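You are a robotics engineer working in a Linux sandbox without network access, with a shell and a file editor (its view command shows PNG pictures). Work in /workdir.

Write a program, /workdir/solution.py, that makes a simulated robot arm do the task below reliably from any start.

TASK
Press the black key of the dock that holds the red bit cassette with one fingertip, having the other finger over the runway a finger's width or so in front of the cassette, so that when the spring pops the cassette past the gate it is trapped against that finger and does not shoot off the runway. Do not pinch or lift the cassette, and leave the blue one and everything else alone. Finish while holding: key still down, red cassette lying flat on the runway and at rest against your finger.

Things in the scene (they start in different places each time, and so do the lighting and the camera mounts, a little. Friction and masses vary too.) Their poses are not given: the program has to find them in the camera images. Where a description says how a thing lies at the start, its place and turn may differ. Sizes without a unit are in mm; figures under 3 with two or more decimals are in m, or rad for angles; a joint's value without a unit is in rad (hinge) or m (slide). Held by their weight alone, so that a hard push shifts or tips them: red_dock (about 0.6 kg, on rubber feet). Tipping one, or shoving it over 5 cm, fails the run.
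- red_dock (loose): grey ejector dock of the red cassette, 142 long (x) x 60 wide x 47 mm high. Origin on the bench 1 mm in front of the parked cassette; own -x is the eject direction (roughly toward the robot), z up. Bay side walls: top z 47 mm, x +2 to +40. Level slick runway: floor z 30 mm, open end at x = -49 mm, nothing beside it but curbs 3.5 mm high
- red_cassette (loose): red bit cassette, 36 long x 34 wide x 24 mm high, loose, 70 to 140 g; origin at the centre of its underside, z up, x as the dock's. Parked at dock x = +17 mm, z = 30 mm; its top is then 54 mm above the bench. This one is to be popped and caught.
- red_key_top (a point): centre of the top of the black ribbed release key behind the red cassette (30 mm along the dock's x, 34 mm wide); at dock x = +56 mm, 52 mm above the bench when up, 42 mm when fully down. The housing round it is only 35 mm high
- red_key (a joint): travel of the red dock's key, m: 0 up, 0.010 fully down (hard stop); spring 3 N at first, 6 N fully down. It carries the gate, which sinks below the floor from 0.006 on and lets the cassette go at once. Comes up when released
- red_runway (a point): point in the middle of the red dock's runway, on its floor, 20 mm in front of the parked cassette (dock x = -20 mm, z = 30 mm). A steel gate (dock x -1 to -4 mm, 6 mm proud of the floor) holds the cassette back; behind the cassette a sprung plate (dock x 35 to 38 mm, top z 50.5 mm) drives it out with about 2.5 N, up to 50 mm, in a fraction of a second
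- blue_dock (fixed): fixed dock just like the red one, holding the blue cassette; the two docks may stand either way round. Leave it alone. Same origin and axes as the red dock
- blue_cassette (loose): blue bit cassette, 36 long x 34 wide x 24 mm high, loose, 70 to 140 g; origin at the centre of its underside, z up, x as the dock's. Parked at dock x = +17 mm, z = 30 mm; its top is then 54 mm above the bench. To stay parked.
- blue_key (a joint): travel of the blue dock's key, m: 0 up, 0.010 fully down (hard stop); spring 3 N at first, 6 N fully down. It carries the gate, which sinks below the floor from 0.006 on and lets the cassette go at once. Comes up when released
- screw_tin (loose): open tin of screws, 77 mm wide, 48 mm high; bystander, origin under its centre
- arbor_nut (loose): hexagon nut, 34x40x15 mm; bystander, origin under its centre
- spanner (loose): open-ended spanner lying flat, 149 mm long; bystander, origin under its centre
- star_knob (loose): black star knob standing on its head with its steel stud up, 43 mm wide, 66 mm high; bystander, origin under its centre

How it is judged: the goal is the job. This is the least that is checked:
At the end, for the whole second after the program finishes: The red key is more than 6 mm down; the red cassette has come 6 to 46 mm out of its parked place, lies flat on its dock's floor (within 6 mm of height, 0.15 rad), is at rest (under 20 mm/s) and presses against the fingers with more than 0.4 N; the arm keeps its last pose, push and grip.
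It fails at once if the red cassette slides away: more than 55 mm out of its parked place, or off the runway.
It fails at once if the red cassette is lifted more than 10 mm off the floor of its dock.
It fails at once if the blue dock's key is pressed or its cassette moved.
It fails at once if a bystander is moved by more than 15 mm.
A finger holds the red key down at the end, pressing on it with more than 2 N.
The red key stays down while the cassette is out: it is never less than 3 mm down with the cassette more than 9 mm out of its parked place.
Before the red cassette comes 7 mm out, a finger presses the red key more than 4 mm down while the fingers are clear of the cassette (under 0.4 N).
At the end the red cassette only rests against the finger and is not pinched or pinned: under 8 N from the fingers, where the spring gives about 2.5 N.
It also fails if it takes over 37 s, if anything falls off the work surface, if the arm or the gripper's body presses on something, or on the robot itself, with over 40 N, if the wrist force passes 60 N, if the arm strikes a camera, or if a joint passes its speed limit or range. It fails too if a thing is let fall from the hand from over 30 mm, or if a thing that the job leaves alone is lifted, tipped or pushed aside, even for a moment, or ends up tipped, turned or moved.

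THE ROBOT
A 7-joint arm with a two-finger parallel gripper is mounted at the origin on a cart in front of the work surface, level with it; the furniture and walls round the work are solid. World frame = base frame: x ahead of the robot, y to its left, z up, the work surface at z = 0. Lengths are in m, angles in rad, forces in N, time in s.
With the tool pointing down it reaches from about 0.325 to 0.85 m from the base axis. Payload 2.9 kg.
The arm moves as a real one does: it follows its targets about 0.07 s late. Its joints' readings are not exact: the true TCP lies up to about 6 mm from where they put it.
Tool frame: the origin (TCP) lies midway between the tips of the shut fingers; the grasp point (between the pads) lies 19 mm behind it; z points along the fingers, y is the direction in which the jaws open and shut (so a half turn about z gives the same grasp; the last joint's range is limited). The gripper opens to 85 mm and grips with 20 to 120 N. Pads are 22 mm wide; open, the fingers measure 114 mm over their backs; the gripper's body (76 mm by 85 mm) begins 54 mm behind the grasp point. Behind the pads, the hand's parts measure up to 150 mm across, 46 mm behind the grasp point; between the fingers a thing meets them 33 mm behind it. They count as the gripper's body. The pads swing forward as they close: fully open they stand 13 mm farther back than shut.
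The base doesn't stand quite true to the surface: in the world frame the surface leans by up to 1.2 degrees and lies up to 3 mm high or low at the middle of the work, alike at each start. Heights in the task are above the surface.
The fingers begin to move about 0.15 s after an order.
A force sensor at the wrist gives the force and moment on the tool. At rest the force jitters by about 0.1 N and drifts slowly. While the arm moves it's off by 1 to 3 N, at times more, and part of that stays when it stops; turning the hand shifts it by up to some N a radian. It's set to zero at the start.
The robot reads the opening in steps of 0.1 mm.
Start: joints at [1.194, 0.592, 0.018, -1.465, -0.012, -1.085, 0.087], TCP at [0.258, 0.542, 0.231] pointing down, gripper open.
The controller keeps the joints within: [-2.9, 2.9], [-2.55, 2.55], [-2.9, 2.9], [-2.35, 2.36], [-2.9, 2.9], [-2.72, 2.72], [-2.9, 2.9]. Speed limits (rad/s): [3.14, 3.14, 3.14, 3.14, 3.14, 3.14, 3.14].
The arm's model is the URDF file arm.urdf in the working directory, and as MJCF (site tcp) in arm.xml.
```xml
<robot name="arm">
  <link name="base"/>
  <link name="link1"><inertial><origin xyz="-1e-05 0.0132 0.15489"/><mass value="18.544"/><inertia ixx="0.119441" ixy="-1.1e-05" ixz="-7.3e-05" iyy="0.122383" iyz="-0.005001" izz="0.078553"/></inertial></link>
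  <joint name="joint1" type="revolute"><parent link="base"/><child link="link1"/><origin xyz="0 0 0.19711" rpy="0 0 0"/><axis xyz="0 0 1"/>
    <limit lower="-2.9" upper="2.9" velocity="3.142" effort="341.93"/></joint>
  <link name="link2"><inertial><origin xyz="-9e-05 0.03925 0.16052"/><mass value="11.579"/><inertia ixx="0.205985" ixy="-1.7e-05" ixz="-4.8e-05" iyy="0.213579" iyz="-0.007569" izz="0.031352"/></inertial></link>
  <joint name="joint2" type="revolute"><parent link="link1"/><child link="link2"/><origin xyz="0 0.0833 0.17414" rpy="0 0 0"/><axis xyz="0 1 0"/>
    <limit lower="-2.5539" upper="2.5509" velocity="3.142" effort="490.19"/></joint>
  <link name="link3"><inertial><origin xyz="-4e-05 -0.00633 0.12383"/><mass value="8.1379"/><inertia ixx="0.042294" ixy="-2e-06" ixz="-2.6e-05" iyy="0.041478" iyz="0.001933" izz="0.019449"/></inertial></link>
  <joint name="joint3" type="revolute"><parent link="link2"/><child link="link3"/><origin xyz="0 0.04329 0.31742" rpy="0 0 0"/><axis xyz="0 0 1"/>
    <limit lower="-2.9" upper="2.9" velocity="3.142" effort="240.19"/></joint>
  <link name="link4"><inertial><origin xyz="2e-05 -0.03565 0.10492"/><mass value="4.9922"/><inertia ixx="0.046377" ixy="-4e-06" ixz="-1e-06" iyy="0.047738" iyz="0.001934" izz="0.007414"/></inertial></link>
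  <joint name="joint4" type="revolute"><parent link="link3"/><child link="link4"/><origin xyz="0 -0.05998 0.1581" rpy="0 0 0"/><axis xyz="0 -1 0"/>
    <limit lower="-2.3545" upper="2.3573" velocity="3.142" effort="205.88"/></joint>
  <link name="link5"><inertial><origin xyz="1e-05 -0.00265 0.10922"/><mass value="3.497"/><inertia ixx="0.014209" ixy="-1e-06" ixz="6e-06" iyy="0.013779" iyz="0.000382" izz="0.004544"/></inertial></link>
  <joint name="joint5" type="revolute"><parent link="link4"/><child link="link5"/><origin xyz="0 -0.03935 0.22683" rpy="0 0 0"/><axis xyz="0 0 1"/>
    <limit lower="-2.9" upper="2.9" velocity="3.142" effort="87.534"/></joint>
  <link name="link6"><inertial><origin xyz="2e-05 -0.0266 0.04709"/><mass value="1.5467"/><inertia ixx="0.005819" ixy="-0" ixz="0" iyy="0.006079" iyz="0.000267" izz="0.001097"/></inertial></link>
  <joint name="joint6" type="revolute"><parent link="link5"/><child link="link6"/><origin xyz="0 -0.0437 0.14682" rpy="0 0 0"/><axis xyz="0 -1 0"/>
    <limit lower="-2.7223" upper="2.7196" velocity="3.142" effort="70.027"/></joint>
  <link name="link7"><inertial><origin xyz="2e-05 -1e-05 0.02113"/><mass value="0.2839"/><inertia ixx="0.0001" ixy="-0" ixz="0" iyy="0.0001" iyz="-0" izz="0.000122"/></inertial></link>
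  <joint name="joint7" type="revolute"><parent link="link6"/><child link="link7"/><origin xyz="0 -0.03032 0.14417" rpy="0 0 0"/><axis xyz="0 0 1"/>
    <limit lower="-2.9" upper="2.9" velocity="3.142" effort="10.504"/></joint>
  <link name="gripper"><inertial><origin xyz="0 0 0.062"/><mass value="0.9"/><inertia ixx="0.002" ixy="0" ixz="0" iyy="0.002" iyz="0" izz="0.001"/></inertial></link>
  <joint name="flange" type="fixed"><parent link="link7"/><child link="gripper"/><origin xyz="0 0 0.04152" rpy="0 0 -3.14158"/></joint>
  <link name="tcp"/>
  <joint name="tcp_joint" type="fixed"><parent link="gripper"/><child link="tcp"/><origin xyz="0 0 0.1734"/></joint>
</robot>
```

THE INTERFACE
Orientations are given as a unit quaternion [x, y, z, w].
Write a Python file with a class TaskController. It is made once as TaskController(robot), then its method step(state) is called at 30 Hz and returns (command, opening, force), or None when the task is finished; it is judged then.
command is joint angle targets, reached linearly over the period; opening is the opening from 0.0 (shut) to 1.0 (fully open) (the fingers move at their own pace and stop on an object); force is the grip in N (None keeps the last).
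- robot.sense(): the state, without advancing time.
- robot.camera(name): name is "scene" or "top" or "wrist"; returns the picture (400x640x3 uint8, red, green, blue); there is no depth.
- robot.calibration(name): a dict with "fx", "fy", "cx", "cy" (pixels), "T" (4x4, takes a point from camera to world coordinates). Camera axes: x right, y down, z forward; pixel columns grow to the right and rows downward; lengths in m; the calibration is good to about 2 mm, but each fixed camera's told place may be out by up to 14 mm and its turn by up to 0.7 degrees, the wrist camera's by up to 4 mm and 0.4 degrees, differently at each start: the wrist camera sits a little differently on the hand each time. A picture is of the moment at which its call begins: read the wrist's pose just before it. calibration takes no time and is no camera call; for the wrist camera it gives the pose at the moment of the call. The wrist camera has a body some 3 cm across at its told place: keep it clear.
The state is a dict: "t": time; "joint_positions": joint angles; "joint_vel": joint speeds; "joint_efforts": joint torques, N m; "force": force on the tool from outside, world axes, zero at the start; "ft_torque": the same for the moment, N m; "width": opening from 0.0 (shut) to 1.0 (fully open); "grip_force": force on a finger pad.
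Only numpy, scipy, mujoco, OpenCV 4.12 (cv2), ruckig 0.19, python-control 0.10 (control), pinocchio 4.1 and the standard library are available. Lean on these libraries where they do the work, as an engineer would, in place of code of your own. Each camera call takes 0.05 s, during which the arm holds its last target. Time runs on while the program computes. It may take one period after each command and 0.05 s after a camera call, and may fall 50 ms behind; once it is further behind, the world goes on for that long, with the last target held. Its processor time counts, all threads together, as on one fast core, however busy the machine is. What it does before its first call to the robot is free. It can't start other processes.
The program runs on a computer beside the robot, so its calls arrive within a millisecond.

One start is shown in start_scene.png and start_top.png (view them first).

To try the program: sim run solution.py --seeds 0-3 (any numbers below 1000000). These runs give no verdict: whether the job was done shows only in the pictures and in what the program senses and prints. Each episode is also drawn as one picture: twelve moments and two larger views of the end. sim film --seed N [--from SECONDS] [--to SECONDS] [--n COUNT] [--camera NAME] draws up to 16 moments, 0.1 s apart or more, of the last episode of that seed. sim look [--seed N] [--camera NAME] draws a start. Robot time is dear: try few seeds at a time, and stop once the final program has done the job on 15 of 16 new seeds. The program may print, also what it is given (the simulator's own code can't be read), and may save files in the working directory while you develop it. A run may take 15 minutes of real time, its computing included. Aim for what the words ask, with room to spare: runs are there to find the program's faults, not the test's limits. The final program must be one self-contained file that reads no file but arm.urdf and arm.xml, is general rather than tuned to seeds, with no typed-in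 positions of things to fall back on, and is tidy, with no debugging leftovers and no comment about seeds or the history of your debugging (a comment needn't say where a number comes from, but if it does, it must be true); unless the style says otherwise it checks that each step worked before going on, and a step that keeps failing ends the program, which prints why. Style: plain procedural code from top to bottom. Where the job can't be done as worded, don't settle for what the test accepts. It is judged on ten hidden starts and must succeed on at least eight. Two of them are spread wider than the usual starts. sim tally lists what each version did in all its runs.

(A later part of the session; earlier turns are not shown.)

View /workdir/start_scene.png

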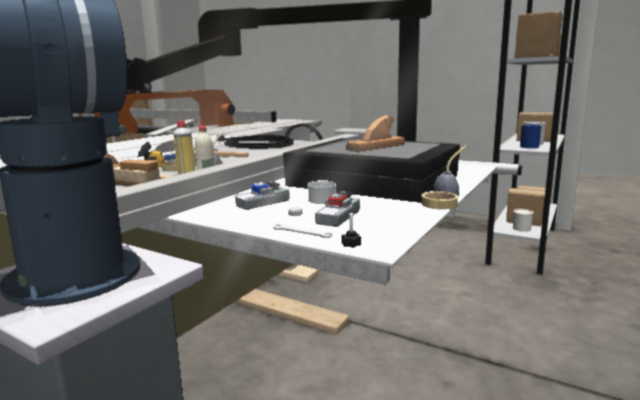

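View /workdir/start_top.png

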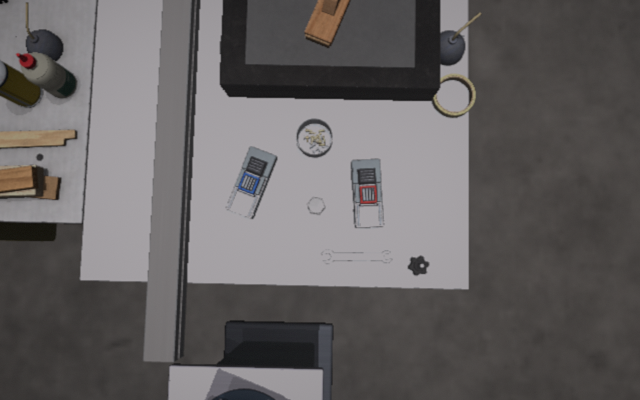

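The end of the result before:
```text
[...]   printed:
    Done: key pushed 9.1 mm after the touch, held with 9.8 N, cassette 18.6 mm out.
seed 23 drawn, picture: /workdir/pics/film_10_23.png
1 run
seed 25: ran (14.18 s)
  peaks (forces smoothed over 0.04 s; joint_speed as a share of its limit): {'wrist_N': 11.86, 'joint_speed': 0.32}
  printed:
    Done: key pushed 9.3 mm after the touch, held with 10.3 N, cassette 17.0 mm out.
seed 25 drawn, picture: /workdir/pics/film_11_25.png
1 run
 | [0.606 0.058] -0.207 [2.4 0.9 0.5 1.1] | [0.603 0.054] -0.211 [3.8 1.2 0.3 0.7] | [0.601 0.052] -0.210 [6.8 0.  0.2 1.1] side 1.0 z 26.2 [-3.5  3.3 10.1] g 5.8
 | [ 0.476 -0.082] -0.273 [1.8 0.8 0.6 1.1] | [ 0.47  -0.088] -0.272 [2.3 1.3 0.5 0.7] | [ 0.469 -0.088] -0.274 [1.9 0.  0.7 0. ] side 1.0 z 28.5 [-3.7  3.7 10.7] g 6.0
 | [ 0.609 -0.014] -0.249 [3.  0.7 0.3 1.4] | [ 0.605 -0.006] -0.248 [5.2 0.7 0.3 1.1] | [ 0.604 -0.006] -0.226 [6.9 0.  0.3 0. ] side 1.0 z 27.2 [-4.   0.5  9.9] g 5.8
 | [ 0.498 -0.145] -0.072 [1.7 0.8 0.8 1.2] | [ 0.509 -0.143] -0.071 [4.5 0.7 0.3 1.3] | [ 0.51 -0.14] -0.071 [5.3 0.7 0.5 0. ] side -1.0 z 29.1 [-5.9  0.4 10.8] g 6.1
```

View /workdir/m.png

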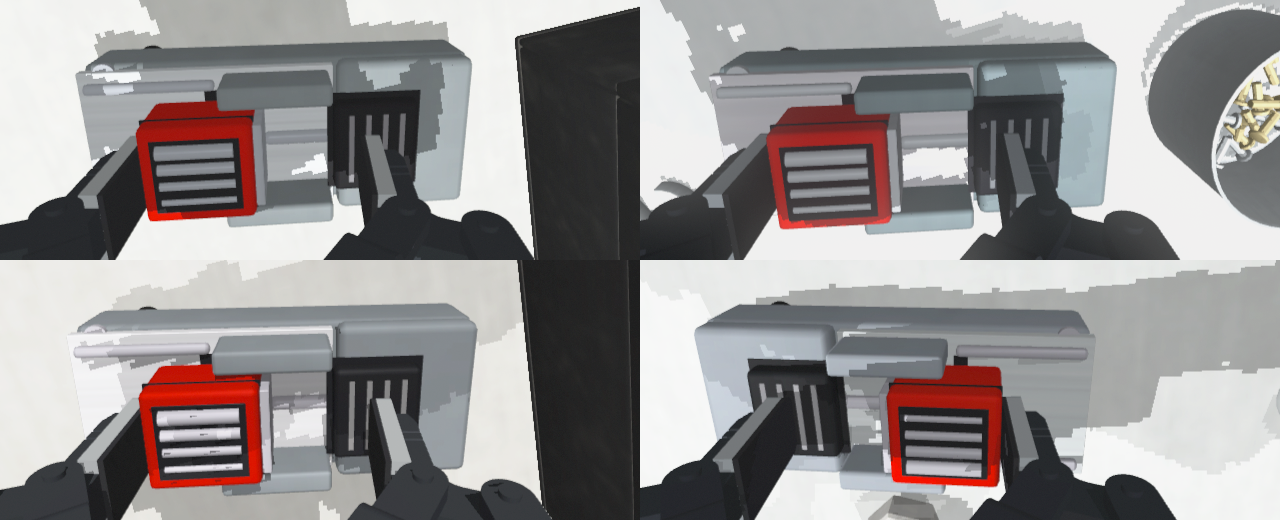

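```bash
cd /workdir; python3 - <<'E'
import pickle,glob,cv2,numpy as np
ims=[]
for f in sorted(glob.glob('dev/log_*.pkl'))[-3:-1]:
    p=pickle.load(open(f,'rb'))[1]; ims.append(np.hstack([p[1][2],p[2][2]])[...,::-1])
cv2.imwrite('m.png',np.vstack(ims))
E
cat solution.py > dev/miss.py; cat >> dev/miss.py <<'E'

_press = press_key
_n = []
def press_key(robot, q, unloaded):
    _n.append(1)
    if len(_n) == 1:
        yield from wait(q, 0.1)
        return q, 0.0
    return (yield from _press(robot, q, unloaded))
E
sim run dev/miss.py --seeds 31; cat solution.py; awk 'length>100' solution.py
```

View /workdir/m.png

```text
seed 31: ran (21.35 s)
  peaks (forces smoothed over 0.04 s; joint_speed as a share of its limit): {'wrist_N': 10.51, 'joint_speed': 0.32}
  printed:
    The cassette is still parked: lifting the hand.
    Done: key pushed 9.5 mm after the touch, held with 10.1 N, cassette 22.5 mm out.
seed 31 drawn, picture: /workdir/pics/film_12_31.png
1 run
"""Press the red dock's key with one finger and catch the cassette with the other.

The top camera finds the red cassette and the wrist camera measures it from
straight above. The open hand then comes down astride it, feels for the key,
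pushes it to its stop and checks in a picture that the cassette was caught.

Lengths are in m, angles in rad, forces in N. The steps are generators that
yield one joint target per control period; do_task() runs them in order.
"""
import cv2
import mujoco
import numpy as np
import ruckig
from scipy.spatial.transform import Rotation

DT = 1 / 30
UP = np.array([0.0, 0.0, 1.0])

# The dock: x is measured along its own axis, z above the bench.
CASSETTE_X = 0.017
PARKED_FRONT_X = -0.001
CASSETTE_SIDE = 0.035           # mean of its length and width
CASSETTE_TOP = 0.054
KEY_X = 0.056
KEY_TOP = 0.052
KEY_TRAVEL = 0.010
KEY_SPRING = 6.0                # when fully down
HOUSING_Y = 0.024               # middle of the housing on either side of the key
HOUSING_TOP = 0.035
RUNWAY_X = -0.020
RUNWAY_TOP = 0.030

# The hand.
FULL_GAP = 0.085
GAP = 0.072                     # between the pads, throughout
GRIP = 60.0
TIP_SETBACK = 0.0085            # fingertips behind the TCP at this gap
TIP_THICKNESS = 0.007
TILT = 0.08                     # sets the catching tip about 6 mm below the pressing tip
PRESS_X = KEY_X - TIP_THICKNESS / 2     # inner face of the pressing finger
CATCH_X = PRESS_X - GAP                 # inner face of the catching finger

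# Looking and pressing.
REACH = (0.30, 0.85)
FAR_VIEW_Z = 0.22               # TCP heights
NEAR_VIEW_Z = 0.16
HEIGHT_MARGIN = 0.020           # the key is sought this far above and below its nominal height
TOUCH_FORCE = 1.8               # below the key's preload
HOLD_FORCE = 9.0                # above the key's spring, so the key is on its stop
ATTEMPTS = 3

MODEL = mujoco.MjModel.from_xml_path("arm.xml")
DATA = mujoco.MjData(MODEL)


class TaskFailed(Exception):
    """A step did not work and there is no safe way to go on."""


# ---------------------------------------------------------------- kinematics

def wrap(angle):
    return (angle + np.pi) % (2 * np.pi) - np.pi


def tcp_pose(q):
    DATA.qpos[:] = q
    mujoco.mj_kinematics(MODEL, DATA)
    return DATA.site("tcp").xpos.copy(), DATA.site("tcp").xmat.reshape(3, 3).copy()


def solve_joints(position, rotation, guess):
    """Joint angles for a TCP pose, near the guess and with joint 3 left as it is."""
    q = guess.copy()
    jacobian = np.zeros((6, 7))
    for _ in range(60):
        p, r = tcp_pose(q)
        error = np.r_[position - p, Rotation.from_matrix(rotation @ r.T).as_rotvec()]
        if np.linalg.norm(error) < 1e-6:
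            if np.all(np.abs(q) < np.abs(MODEL.jnt_range).min(axis=1) - 0.05):
                return q
            break
        mujoco.mj_comPos(MODEL, DATA)
        mujoco.mj_jacSite(MODEL, DATA, jacobian[:3], jacobian[3:], MODEL.site("tcp").id)
        jacobian[:, 2] = 0.0
        step = np.linalg.lstsq(jacobian, error, rcond=1e-4)[0]
        q += step / max(1.0, np.abs(step).max() / 0.3)
    raise TaskFailed(f"the hand cannot reach {position.round(3)}")


def dock_axis(heading):
    return np.array([np.cos(heading), np.sin(heading), 0.0])


def hand_rotation(heading, side, tilt=0.0):
    """Hand down, jaws along the dock, camera on the dock's left (side 1) or right (side -1)."""
    down = np.array([[0.0, side, 0.0], [side, 0.0, 0.0], [0.0, 0.0, -1.0]])
    return Rotation.from_euler("ZY", [heading, -tilt]).as_matrix() @ down


def camera_side(centre, heading):
    """Of the two half turns of the hand, the one that keeps the last joint far from its limits."""
    return 1.0 if wrap(np.arctan2(centre[1], centre[0]) - heading) > 0 else -1.0


# -------------------------------------------------------------------- motion

def profile(start, goal, speed, acceleration):
    """Points on a jerk-limited straight path, one per period."""
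    n = len(start)
    request = ruckig.InputParameter(n)
    request.current_position = list(start)
    request.target_position = list(goal)
    request.max_velocity = [speed] * n
    request.max_acceleration = [acceleration] * n
    request.max_jerk = [6 * acceleration] * n
    request.synchronization = ruckig.Synchronization.Phase
    path = ruckig.Trajectory(n)
    ruckig.Ruckig(n).calculate(request, path)
    times = np.arange(DT, path.duration, DT)
    return [np.array(path.at_time(t)[0]) for t in times] + [np.array(goal)]


def wait(q, seconds):
    for _ in range(round(seconds / DT)):
        yield q


def settle(robot, q):
    """Hold the target and check that the arm has got there."""
    yield from wait(q, 0.3)
    miss = tcp_pose(robot.sense()["joint_positions"])[0] - tcp_pose(q)[0]
    if np.linalg.norm(miss) > 0.005:
        raise TaskFailed("the arm did not arrive where it was sent")


def move_to(robot, q, position, rotation):
    """Move in joint space, well above the bench. Returns the last target."""
    guess = q.copy()
    guess[0] = np.arctan2(position[1], position[0])
    guess[6] = wrap(guess[0] - np.arctan2(rotation[1, 0], rotation[0, 0]))
    goal = solve_joints(position, rotation, guess)
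    yield from profile(q, goal, 1.0, 2.0)
    yield from settle(robot, goal)
    return goal


def move_straight(robot, q, position):
    """Move the TCP along a line without turning the hand. Returns the last target."""
    start, rotation = tcp_pose(q)
    for point in profile(start, position, 0.10, 0.3):
        q = solve_joints(point, rotation, q)
        yield q
    yield from settle(robot, q)
    return q


def lowered(q, distance):
    position, rotation = tcp_pose(q)
    return solve_joints(position - distance * UP, rotation, q)


def tcp_height(robot):
    return tcp_pose(robot.sense()["joint_positions"])[0][2]


def mean_lift(robot, q, seconds=0.2):
    """Hold the target and average the upward force on the tool."""
    readings = []
    for _ in range(round(seconds / DT)):
        yield q
        readings.append(robot.sense()["force"][2])
    return np.mean(readings)


# -------------------------------------------------------------------- vision

def take_picture(robot, name):
    calibration = robot.calibration(name)
    return robot.camera(name), calibration


def to_plane(calibration, pixels, z):
    """Where the rays through the pixels meet the level plane at height z."""
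    c = calibration
    rays = np.c_[(pixels - [c["cx"], c["cy"]]) / [c["fx"], c["fy"]], np.ones(len(pixels))]
    rays = rays @ c["T"][:3, :3].T
    eye = c["T"][:3, 3]
    return eye + rays * (z - eye[2]) / rays[:, 2:]


def to_pixels(calibration, points):
    c = calibration
    local = (points - c["T"][:3, 3]) @ c["T"][:3, :3]
    return local[:, :2] / local[:, 2:] * [c["fx"], c["fy"]] + [c["cx"], c["cy"]]


def red_outlines(image, calibration, z):
    """Outlines of the red patches in the picture, as points on the plane at height z."""
    hue, saturation, value = cv2.split(cv2.cvtColor(image, cv2.COLOR_RGB2HSV))
    red = ((hue < 7) | (hue > 170)) & (saturation > 90) & (value > 30)
    red = cv2.morphologyEx(red.astype(np.uint8), cv2.MORPH_CLOSE, np.ones((5, 5), np.uint8))
    contours, _ = cv2.findContours(red, cv2.RETR_EXTERNAL, cv2.CHAIN_APPROX_NONE)
    return [to_plane(calibration, c[:, 0].astype(float), z) for c in contours if len(c) > 30]


def shade(image, calibration, centre, heading, x, y, z, half_width):
    """Lower-quartile brightness of a level patch of the dock; NaN if it is out of view."""
    along, across = np.meshgrid(np.linspace(-0.010, 0.010, 11), np.linspace(-1, 1, 7) * half_width)
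    points = (np.r_[centre[:2], z] + (x - CASSETTE_X + along.reshape(-1, 1)) * dock_axis(heading)
              + (y + across.reshape(-1, 1)) * dock_axis(heading + np.pi / 2))
    u, v = np.round(to_pixels(calibration, points)).astype(int).T
    if min(u.min(), v.min()) < 0 or u.max() >= image.shape[1] or v.max() >= image.shape[0]:
        return np.nan
    return 1.0 + np.percentile(image[v, u].max(axis=1), 25)


def key_contrast(image, calibration, centre, heading):
    """How many times brighter than the key its housing and the runway are, given this heading."""
    view = (image, calibration, centre, heading)
    key = shade(*view, KEY_X, 0.0, KEY_TOP, 0.010)
    runway = shade(*view, RUNWAY_X, 0.0, RUNWAY_TOP, 0.010)
    housing = np.mean([shade(*view, KEY_X, y, HOUSING_TOP, 0.002) for y in (-HOUSING_Y, HOUSING_Y)])
    return np.nan_to_num(np.sqrt(housing * runway) / key)


def find_cassette(image, calibration):
    """Centre of the parked cassette's top and the dock's heading, or None.

    The cassette is a red square of the right size with the black key on one of its sides.
    """
    found = []
    for outline in red_outlines(image, calibration, CASSETTE_TOP):
        middle, sides, degrees = cv2.minAreaRect((1000 * outline[:, :2]).astype(np.float32))
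        centre = np.r_[np.array(middle) / 1000, CASSETTE_TOP]
        misfit = np.abs(np.array(sides) / 1000 - CASSETTE_SIDE).max()
        if misfit > 0.009 or not REACH[0] < np.linalg.norm(centre[:2]) < REACH[1]:
            continue
        headings = wrap(np.radians(degrees + 90 * np.arange(4)))
        contrasts = [key_contrast(image, calibration, centre, h) for h in headings]
        if max(contrasts) > 1.2:
            found.append((misfit, centre, headings[np.argmax(contrasts)]))
    return min(found, key=lambda f: f[0])[1:] if found else None


def see_cassette(robot, q, camera):
    for _ in range(ATTEMPTS):
        found = find_cassette(*take_picture(robot, camera))
        if found is not None:
            return found
        yield from wait(q, 0.2)
    raise TaskFailed(f"the {camera} camera does not show the red cassette in its dock")


def cassette_front(robot, origin, heading):
    """Dock x of the cassette's front face, seen while the fingertip is on the sunken key."""
    tip_height = tcp_height(robot) + TIP_SETBACK + GAP / 2 * np.sin(TILT)
    top = tip_height + CASSETTE_TOP - (KEY_TOP - KEY_TRAVEL)
    outlines = red_outlines(*take_picture(robot, "wrist"), top)
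    near = [o for o in outlines if np.linalg.norm((o.mean(axis=0) - origin)[:2]) < 0.07]
    if not near:
        raise TaskFailed("the red cassette is not to be seen between the fingers")
    return np.percentile((np.vstack(near) - origin) @ dock_axis(heading), 3)


# ------------------------------------------------------------ the task's steps

def measure_dock(robot, q, centre, heading, side):
    """Refine the cassette's pose with the wrist camera.

    Returns the last target, the cassette's centre and the heading. The final view is from
    straight above, where neither the cassette's sides nor a height error shift its outline.
    """
    q = yield from move_to(robot, q, np.r_[centre[:2], FAR_VIEW_Z], hand_rotation(heading, side))
    centre, heading = yield from see_cassette(robot, q, "wrist")

    position, rotation = tcp_pose(robot.sense()["joint_positions"])
    camera_in_hand = rotation.T @ (robot.calibration("wrist")["T"][:3, 3] - position)
    for _ in range(ATTEMPTS):
        rotation = hand_rotation(heading, side)
        # A little to the side, so that the whole cassette is well inside the picture.
        eye = centre + 0.012 * rotation[:, 0]
        position = np.r_[(eye - rotation @ camera_in_hand)[:2], NEAR_VIEW_Z]
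        q = yield from move_to(robot, q, position, rotation)
        last_centre, last_heading = centre, heading
        centre, heading = yield from see_cassette(robot, q, "wrist")
        turn = abs(wrap(heading - last_heading))
        if np.linalg.norm(centre - last_centre) < 0.005 and turn < 0.08:
            return q, centre, heading
    raise TaskFailed("the wrist camera's views of the cassette do not agree")


def straddle_cassette(robot, q, origin, heading, side):
    """Bring one fingertip over the key and the other over the runway."""
    if abs(robot.sense()["width"] * FULL_GAP - GAP) > 0.002:
        raise TaskFailed("the fingers did not take up their opening")
    rotation = hand_rotation(heading, side, TILT)
    tip = origin + PRESS_X * dock_axis(heading) + (KEY_TOP + HEIGHT_MARGIN) * UP
    position = tip - rotation @ [0.0, side * GAP / 2, -TIP_SETBACK]
    q = yield from move_to(robot, q, np.r_[position[:2], NEAR_VIEW_Z], rotation)
    q = yield from move_straight(robot, q, position)
    return q


def lower_until(robot, q, force, speed, distance):
    """Go down until the upward force exceeds `force`. Returns the last target and whether it did.

    The force only counts if it lasts at rest: the cassette's impact gives a brief spike.
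    """
    for _ in range(round(distance / (speed * DT))):
        if robot.sense()["force"][2] > force:
            yield from wait(q, 0.1)
            if (yield from mean_lift(robot, q)) > force:
                return q, True
        q = lowered(q, speed * DT)
        yield q
    return q, False


def press_key(robot, q, unloaded):
    """Feel for the key and push it to its stop. Returns the last target and the travel felt."""
    q, touched = yield from lower_until(robot, q, unloaded + TOUCH_FORCE, 0.012, 2 * HEIGHT_MARGIN)
    if not touched:
        return q, 0.0
    touch_height = tcp_height(robot)
    q, stopped = yield from lower_until(robot, q, unloaded + HOLD_FORCE, 0.008, 0.6 * KEY_TRAVEL)
    if not stopped:
        q, _ = yield from lower_until(robot, q, unloaded + HOLD_FORCE, 0.002, 0.8 * KEY_TRAVEL)
    return q, touch_height - tcp_height(robot)


def check_hold(robot, q, origin, heading, unloaded, travel):
    """Check that the key is held down and the cassette is at rest at the catching finger."""
    before = cassette_front(robot, origin, heading)
    push = (yield from mean_lift(robot, q, 0.4)) - unloaded
    front = cassette_front(robot, origin, heading)
    summary = (f"key pushed {1000 * travel:.1f} mm after the touch, held with {push:.1f} N, "
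               f"cassette {1000 * (PARKED_FRONT_X - front):.1f} mm out")
    if travel < 0.6 * KEY_TRAVEL or push < KEY_SPRING:
        raise TaskFailed(f"the key is not firmly down ({summary})")
    if abs(front - CATCH_X) > 0.007 or abs(front - before) > 0.002:
        raise TaskFailed(f"the cassette is not at rest against the finger ({summary})")
    print(f"Done: {summary}.")


def do_task(robot):
    q = np.array(robot.sense()["joint_positions"])
    centre, heading = yield from see_cassette(robot, q, "top")
    side = camera_side(centre, heading)

    for _ in range(ATTEMPTS):
        q, centre, heading = yield from measure_dock(robot, q, centre, heading, side)
        origin = np.r_[centre[:2], 0.0] - CASSETTE_X * dock_axis(heading)
        q = yield from straddle_cassette(robot, q, origin, heading, side)
        unloaded = yield from mean_lift(robot, q)
        q, travel = yield from press_key(robot, q, unloaded)

        # Once the cassette is out the hand must stay where it is, so there is no second try.
        if cassette_front(robot, origin, heading) < PARKED_FRONT_X - 0.007:
            yield from check_hold(robot, q, origin, heading, unloaded, travel)
            return
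        print("The cassette is still parked: lifting the hand.")
        q = yield from move_straight(robot, q, np.r_[tcp_pose(q)[0][:2], NEAR_VIEW_Z])
    raise TaskFailed("pressing the key did not release the cassette")


def commands(robot):
    try:
        for q in do_task(robot):
            yield q, GAP / FULL_GAP, GRIP
    except TaskFailed as reason:
        print(f"Stopped: {reason}.")


class TaskController:
    def __init__(self, robot):
        self.commands = commands(robot)

    def step(self, state):
        return next(self.commands, None)
```

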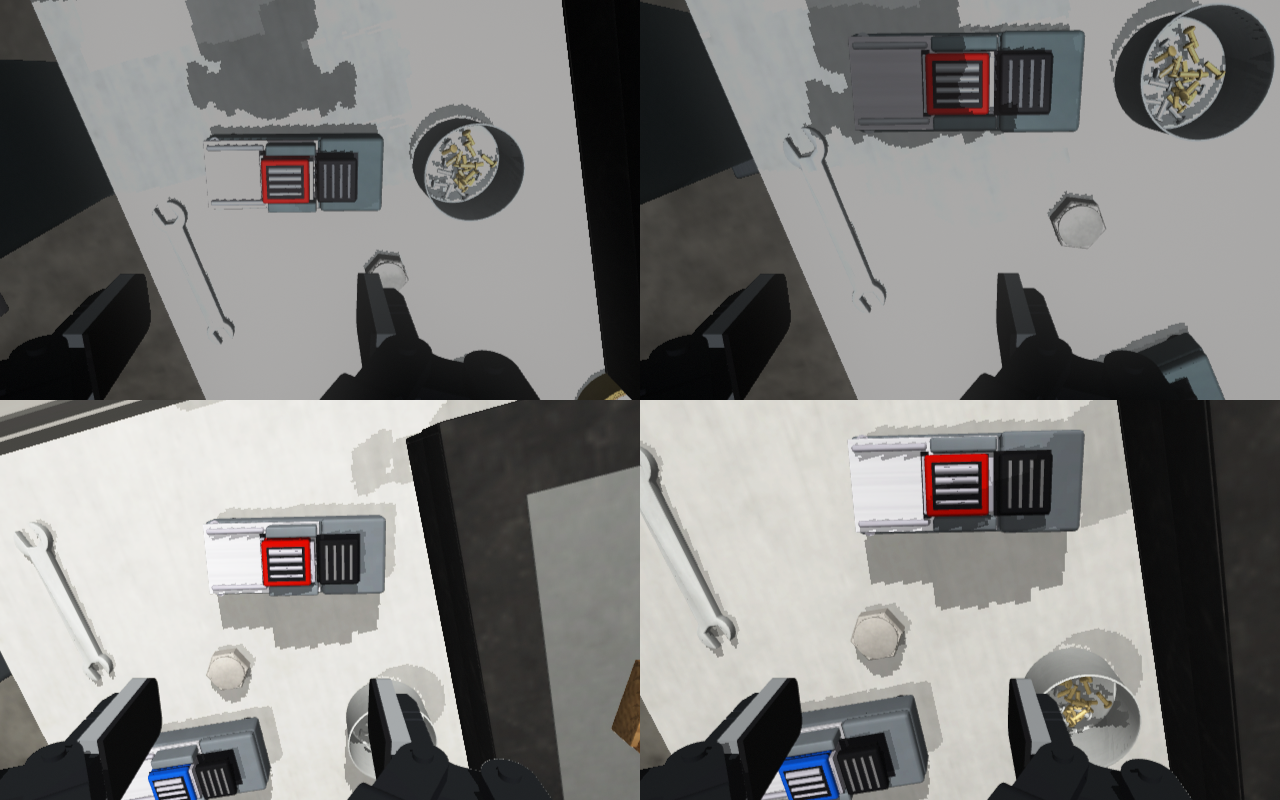

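```bash
cd /workdir; sim run solution.py --seeds 1000-1007; cat > dev/ends.py <<'E'
import sys,glob,cv2,numpy as np
ims=[]
for s in range(int(sys.argv[1]),int(sys.argv[2])+1):
    f=glob.glob(f'pics/film_*_{s}.png')
    if not f: print('no film',s); continue
    im=cv2.imread(f[-1])[675:]
    ims.append(cv2.putText(np.hstack([im[150:,:600],im[60:360,720:1080]]),str(s),(5,20),0,.7,(0,160,0),2))
if len(ims)%2: ims.append(ims[0]*0)
cv2.imwrite('m.png',np.vstack([np.hstack(ims[i:i+2]) for i in range(0,len(ims),2)]))
E
python3 dev/ends.py 1000 1007
```

View /workdir/m.png

```text
seed 1000: ran (13.6 s)
  peaks (forces smoothed over 0.04 s; joint_speed as a share of its limit): {'wrist_N': 11.38, 'joint_speed': 0.32}
  printed:
    Done: key pushed 9.3 mm after the touch, held with 11.1 N, cassette 19.9 mm out.
seed 1001: ran (13.6 s)
  peaks (forces smoothed over 0.04 s; joint_speed as a share of its limit): {'wrist_N': 12.58, 'joint_speed': 0.32}
  printed:
    Done: key pushed 9.1 mm after the touch, held with 10.9 N, cassette 21.7 mm out.
seed 1002: ran (13.8 s)
  peaks (forces smoothed over 0.04 s; joint_speed as a share of its limit): {'wrist_N': 10.37, 'joint_speed': 0.32}
  printed:
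    Done: key pushed 9.1 mm after the touch, held with 10.0 N, cassette 20.3 mm out.
seed 1003: ran (13.67 s)
  peaks (forces smoothed over 0.04 s; joint_speed as a share of its limit): {'wrist_N': 11.32, 'joint_speed': 0.32}
  printed:
    Done: key pushed 9.1 mm after the touch, held with 10.8 N, cassette 20.0 mm out.
seed 1004: ran (13.93 s)
  peaks (forces smoothed over 0.04 s; joint_speed as a share of its limit): {'wrist_N': 11.4, 'joint_speed': 0.32}
  printed:
    Done: key pushed 9.4 mm after the touch, held with 10.8 N, cassette 18.7 mm out.
seed 1005: ran (13.77 s)
  peaks (forces smoothed over 0.04 s; joint_speed as a share of its limit): {'wrist_N': 12.07, 'joint_speed': 0.32}
  printed:
    Done: key pushed 9.4 mm after the touch, held with 10.8 N, cassette 20.4 mm out.
seed 1006: ran (13.87 s)
  peaks (forces smoothed over 0.04 s; joint_speed as a share of its limit): {'wrist_N': 10.29, 'joint_speed': 0.32}
  printed:
    Done: key pushed 9.4 mm after the touch, held with 10.1 N, cassette 17.8 mm out.
seed 1007: ran (13.8 s)
  peaks (forces smoothed over 0.04 s; joint_speed as a share of its limit): {'wrist_N': 10.92, 'joint_speed': 0.32}
  printed:
    Done: key pushed 9.4 mm after the touch, held with 10.0 N, cassette 18.4 mm out.
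seed 1000 drawn, picture: /workdir/pics/film_20_1000.png
seed 1001 drawn, picture: /workdir/pics/film_20_1001.png
seed 1002 drawn, picture: /workdir/pics/film_20_1002.png
seed 1003 drawn, picture: /workdir/pics/film_20_1003.png
seed 1004 drawn, picture: /workdir/pics/film_20_1004.png
seed 1005 drawn, picture: /workdir/pics/film_20_1005.png
seed 1006 drawn, picture: /workdir/pics/film_20_1006.png
seed 1007 drawn, picture: /workdir/pics/film_20_1007.png
8 run
```

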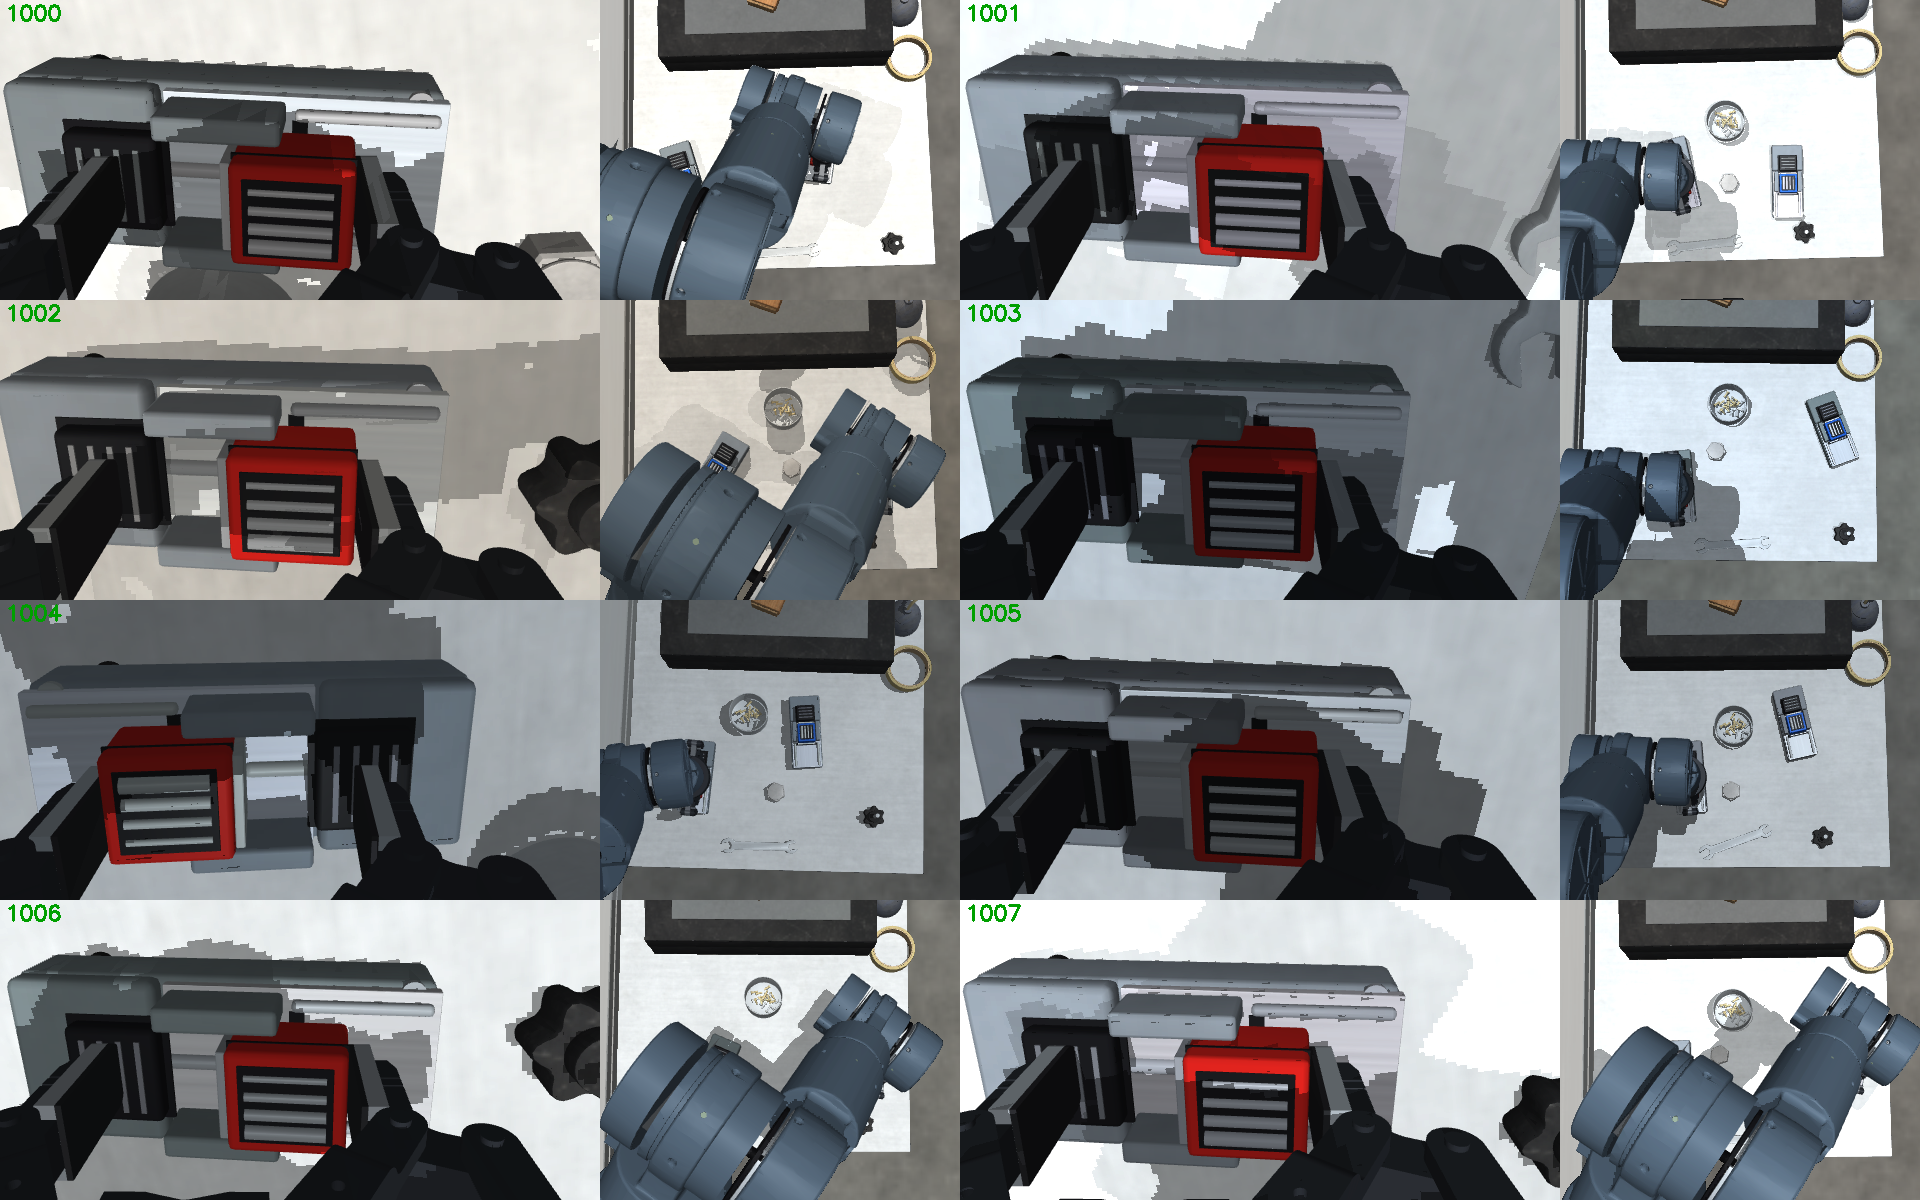

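```bash
cd /workdir; sim run solution.py --seeds 1008-1015 | grep -v drawn; python3 dev/ends.py 1008 1015; sim tally
```

View /workdir/m.png

```text
seed 1008: ran (14.0 s)
  peaks (forces smoothed over 0.04 s; joint_speed as a share of its limit): {'wrist_N': 10.12, 'joint_speed': 0.32}
  printed:
    Done: key pushed 9.4 mm after the touch, held with 9.8 N, cassette 18.8 mm out.
seed 1009: ran (13.93 s)
  peaks (forces smoothed over 0.04 s; joint_speed as a share of its limit): {'wrist_N': 11.51, 'joint_speed': 0.32}
  printed:
    Done: key pushed 9.4 mm after the touch, held with 11.0 N, cassette 18.8 mm out.
seed 1010: ran (13.87 s)
  peaks (forces smoothed over 0.04 s; joint_speed as a share of its limit): {'wrist_N': 10.03, 'joint_speed': 0.32}
  printed:
    Done: key pushed 9.4 mm after the touch, held with 9.8 N, cassette 20.4 mm out.
seed 1011: ran (13.73 s)
  peaks (forces smoothed over 0.04 s; joint_speed as a share of its limit): {'wrist_N': 10.49, 'joint_speed': 0.32}
  printed:
    Done: key pushed 9.3 mm after the touch, held with 10.3 N, cassette 18.6 mm out.
seed 1012: ran (13.7 s)
  peaks (forces smoothed over 0.04 s; joint_speed as a share of its limit): {'wrist_N': 12.02, 'joint_speed': 0.32}
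  printed:
    Done: key pushed 9.3 mm after the touch, held with 10.5 N, cassette 16.8 mm out.
seed 1013: ran (13.83 s)
  peaks (forces smoothed over 0.04 s; joint_speed as a share of its limit): {'wrist_N': 11.19, 'joint_speed': 0.32}
  printed:
    Done: key pushed 9.1 mm after the touch, held with 10.4 N, cassette 20.5 mm out.
seed 1014: ran (13.9 s)
  peaks (forces smoothed over 0.04 s; joint_speed as a share of its limit): {'wrist_N': 10.37, 'joint_speed': 0.32}
  printed:
    Done: key pushed 9.4 mm after the touch, held with 10.1 N, cassette 20.6 mm out.
seed 1015: ran (13.47 s)
  peaks (forces smoothed over 0.04 s; joint_speed as a share of its limit): {'wrist_N': 10.18, 'joint_speed': 0.32}
  printed:
    Done: key pushed 9.2 mm after the touch, held with 9.9 N, cassette 22.6 mm out.
8 run
version 1, dev/p0.py: 1 runs, on seeds 0; peak wrist force 0 N, highest fall 0 mm, largest shift of a thing to be left alone 0 mm
version 2, dev/p1.py: 1 runs, on seeds 0; peak wrist force 1 N, highest fall 0 mm, largest shift of a thing to be left alone 0 mm
version 3, dev/logged.py: 1 runs, on seeds 0; peak wrist force 12 N, highest fall 0 mm, largest shift of a thing to be left alone 0 mm
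version 4, dev/logged.py: 4 runs, on seeds 2-3,10-11; peak wrist force 11 N, highest fall 0 mm, largest shift of a thing to be left alone 0 mm
version 5, dev/logged.py: 4 runs, on seeds 10,15,23,25; peak wrist force 12 N, highest fall 0 mm, largest shift of a thing to be left alone 0 mm
version 6, dev/miss.py: 1 runs, on seeds 31; peak wrist force 10 N, highest fall 0 mm, largest shift of a thing to be left alone 0 mm
version 7, solution.py as it stands: 16 runs, on seeds 1000-1015; peak wrist force 13 N, highest fall 0 mm, largest shift of a thing to be left alone 0 mm
```

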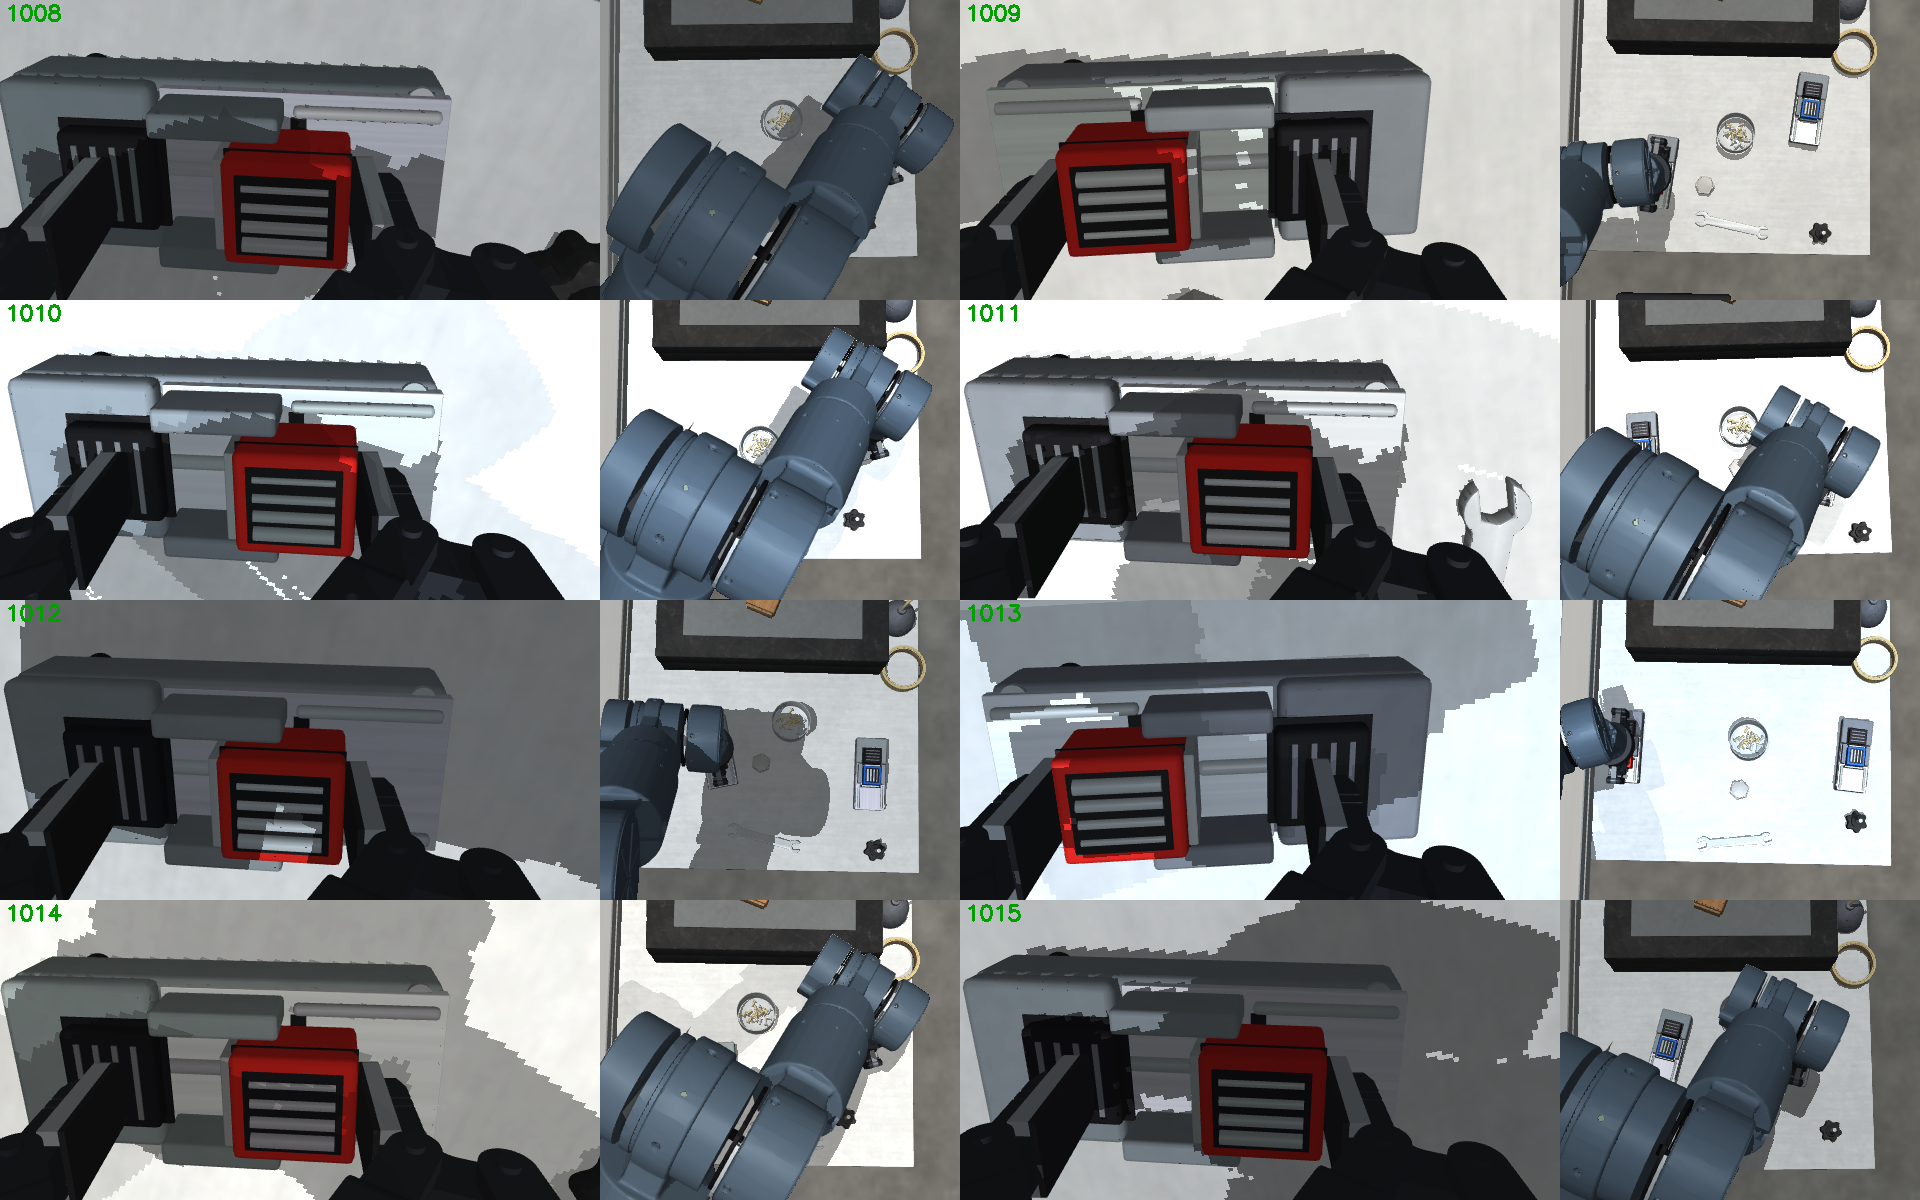

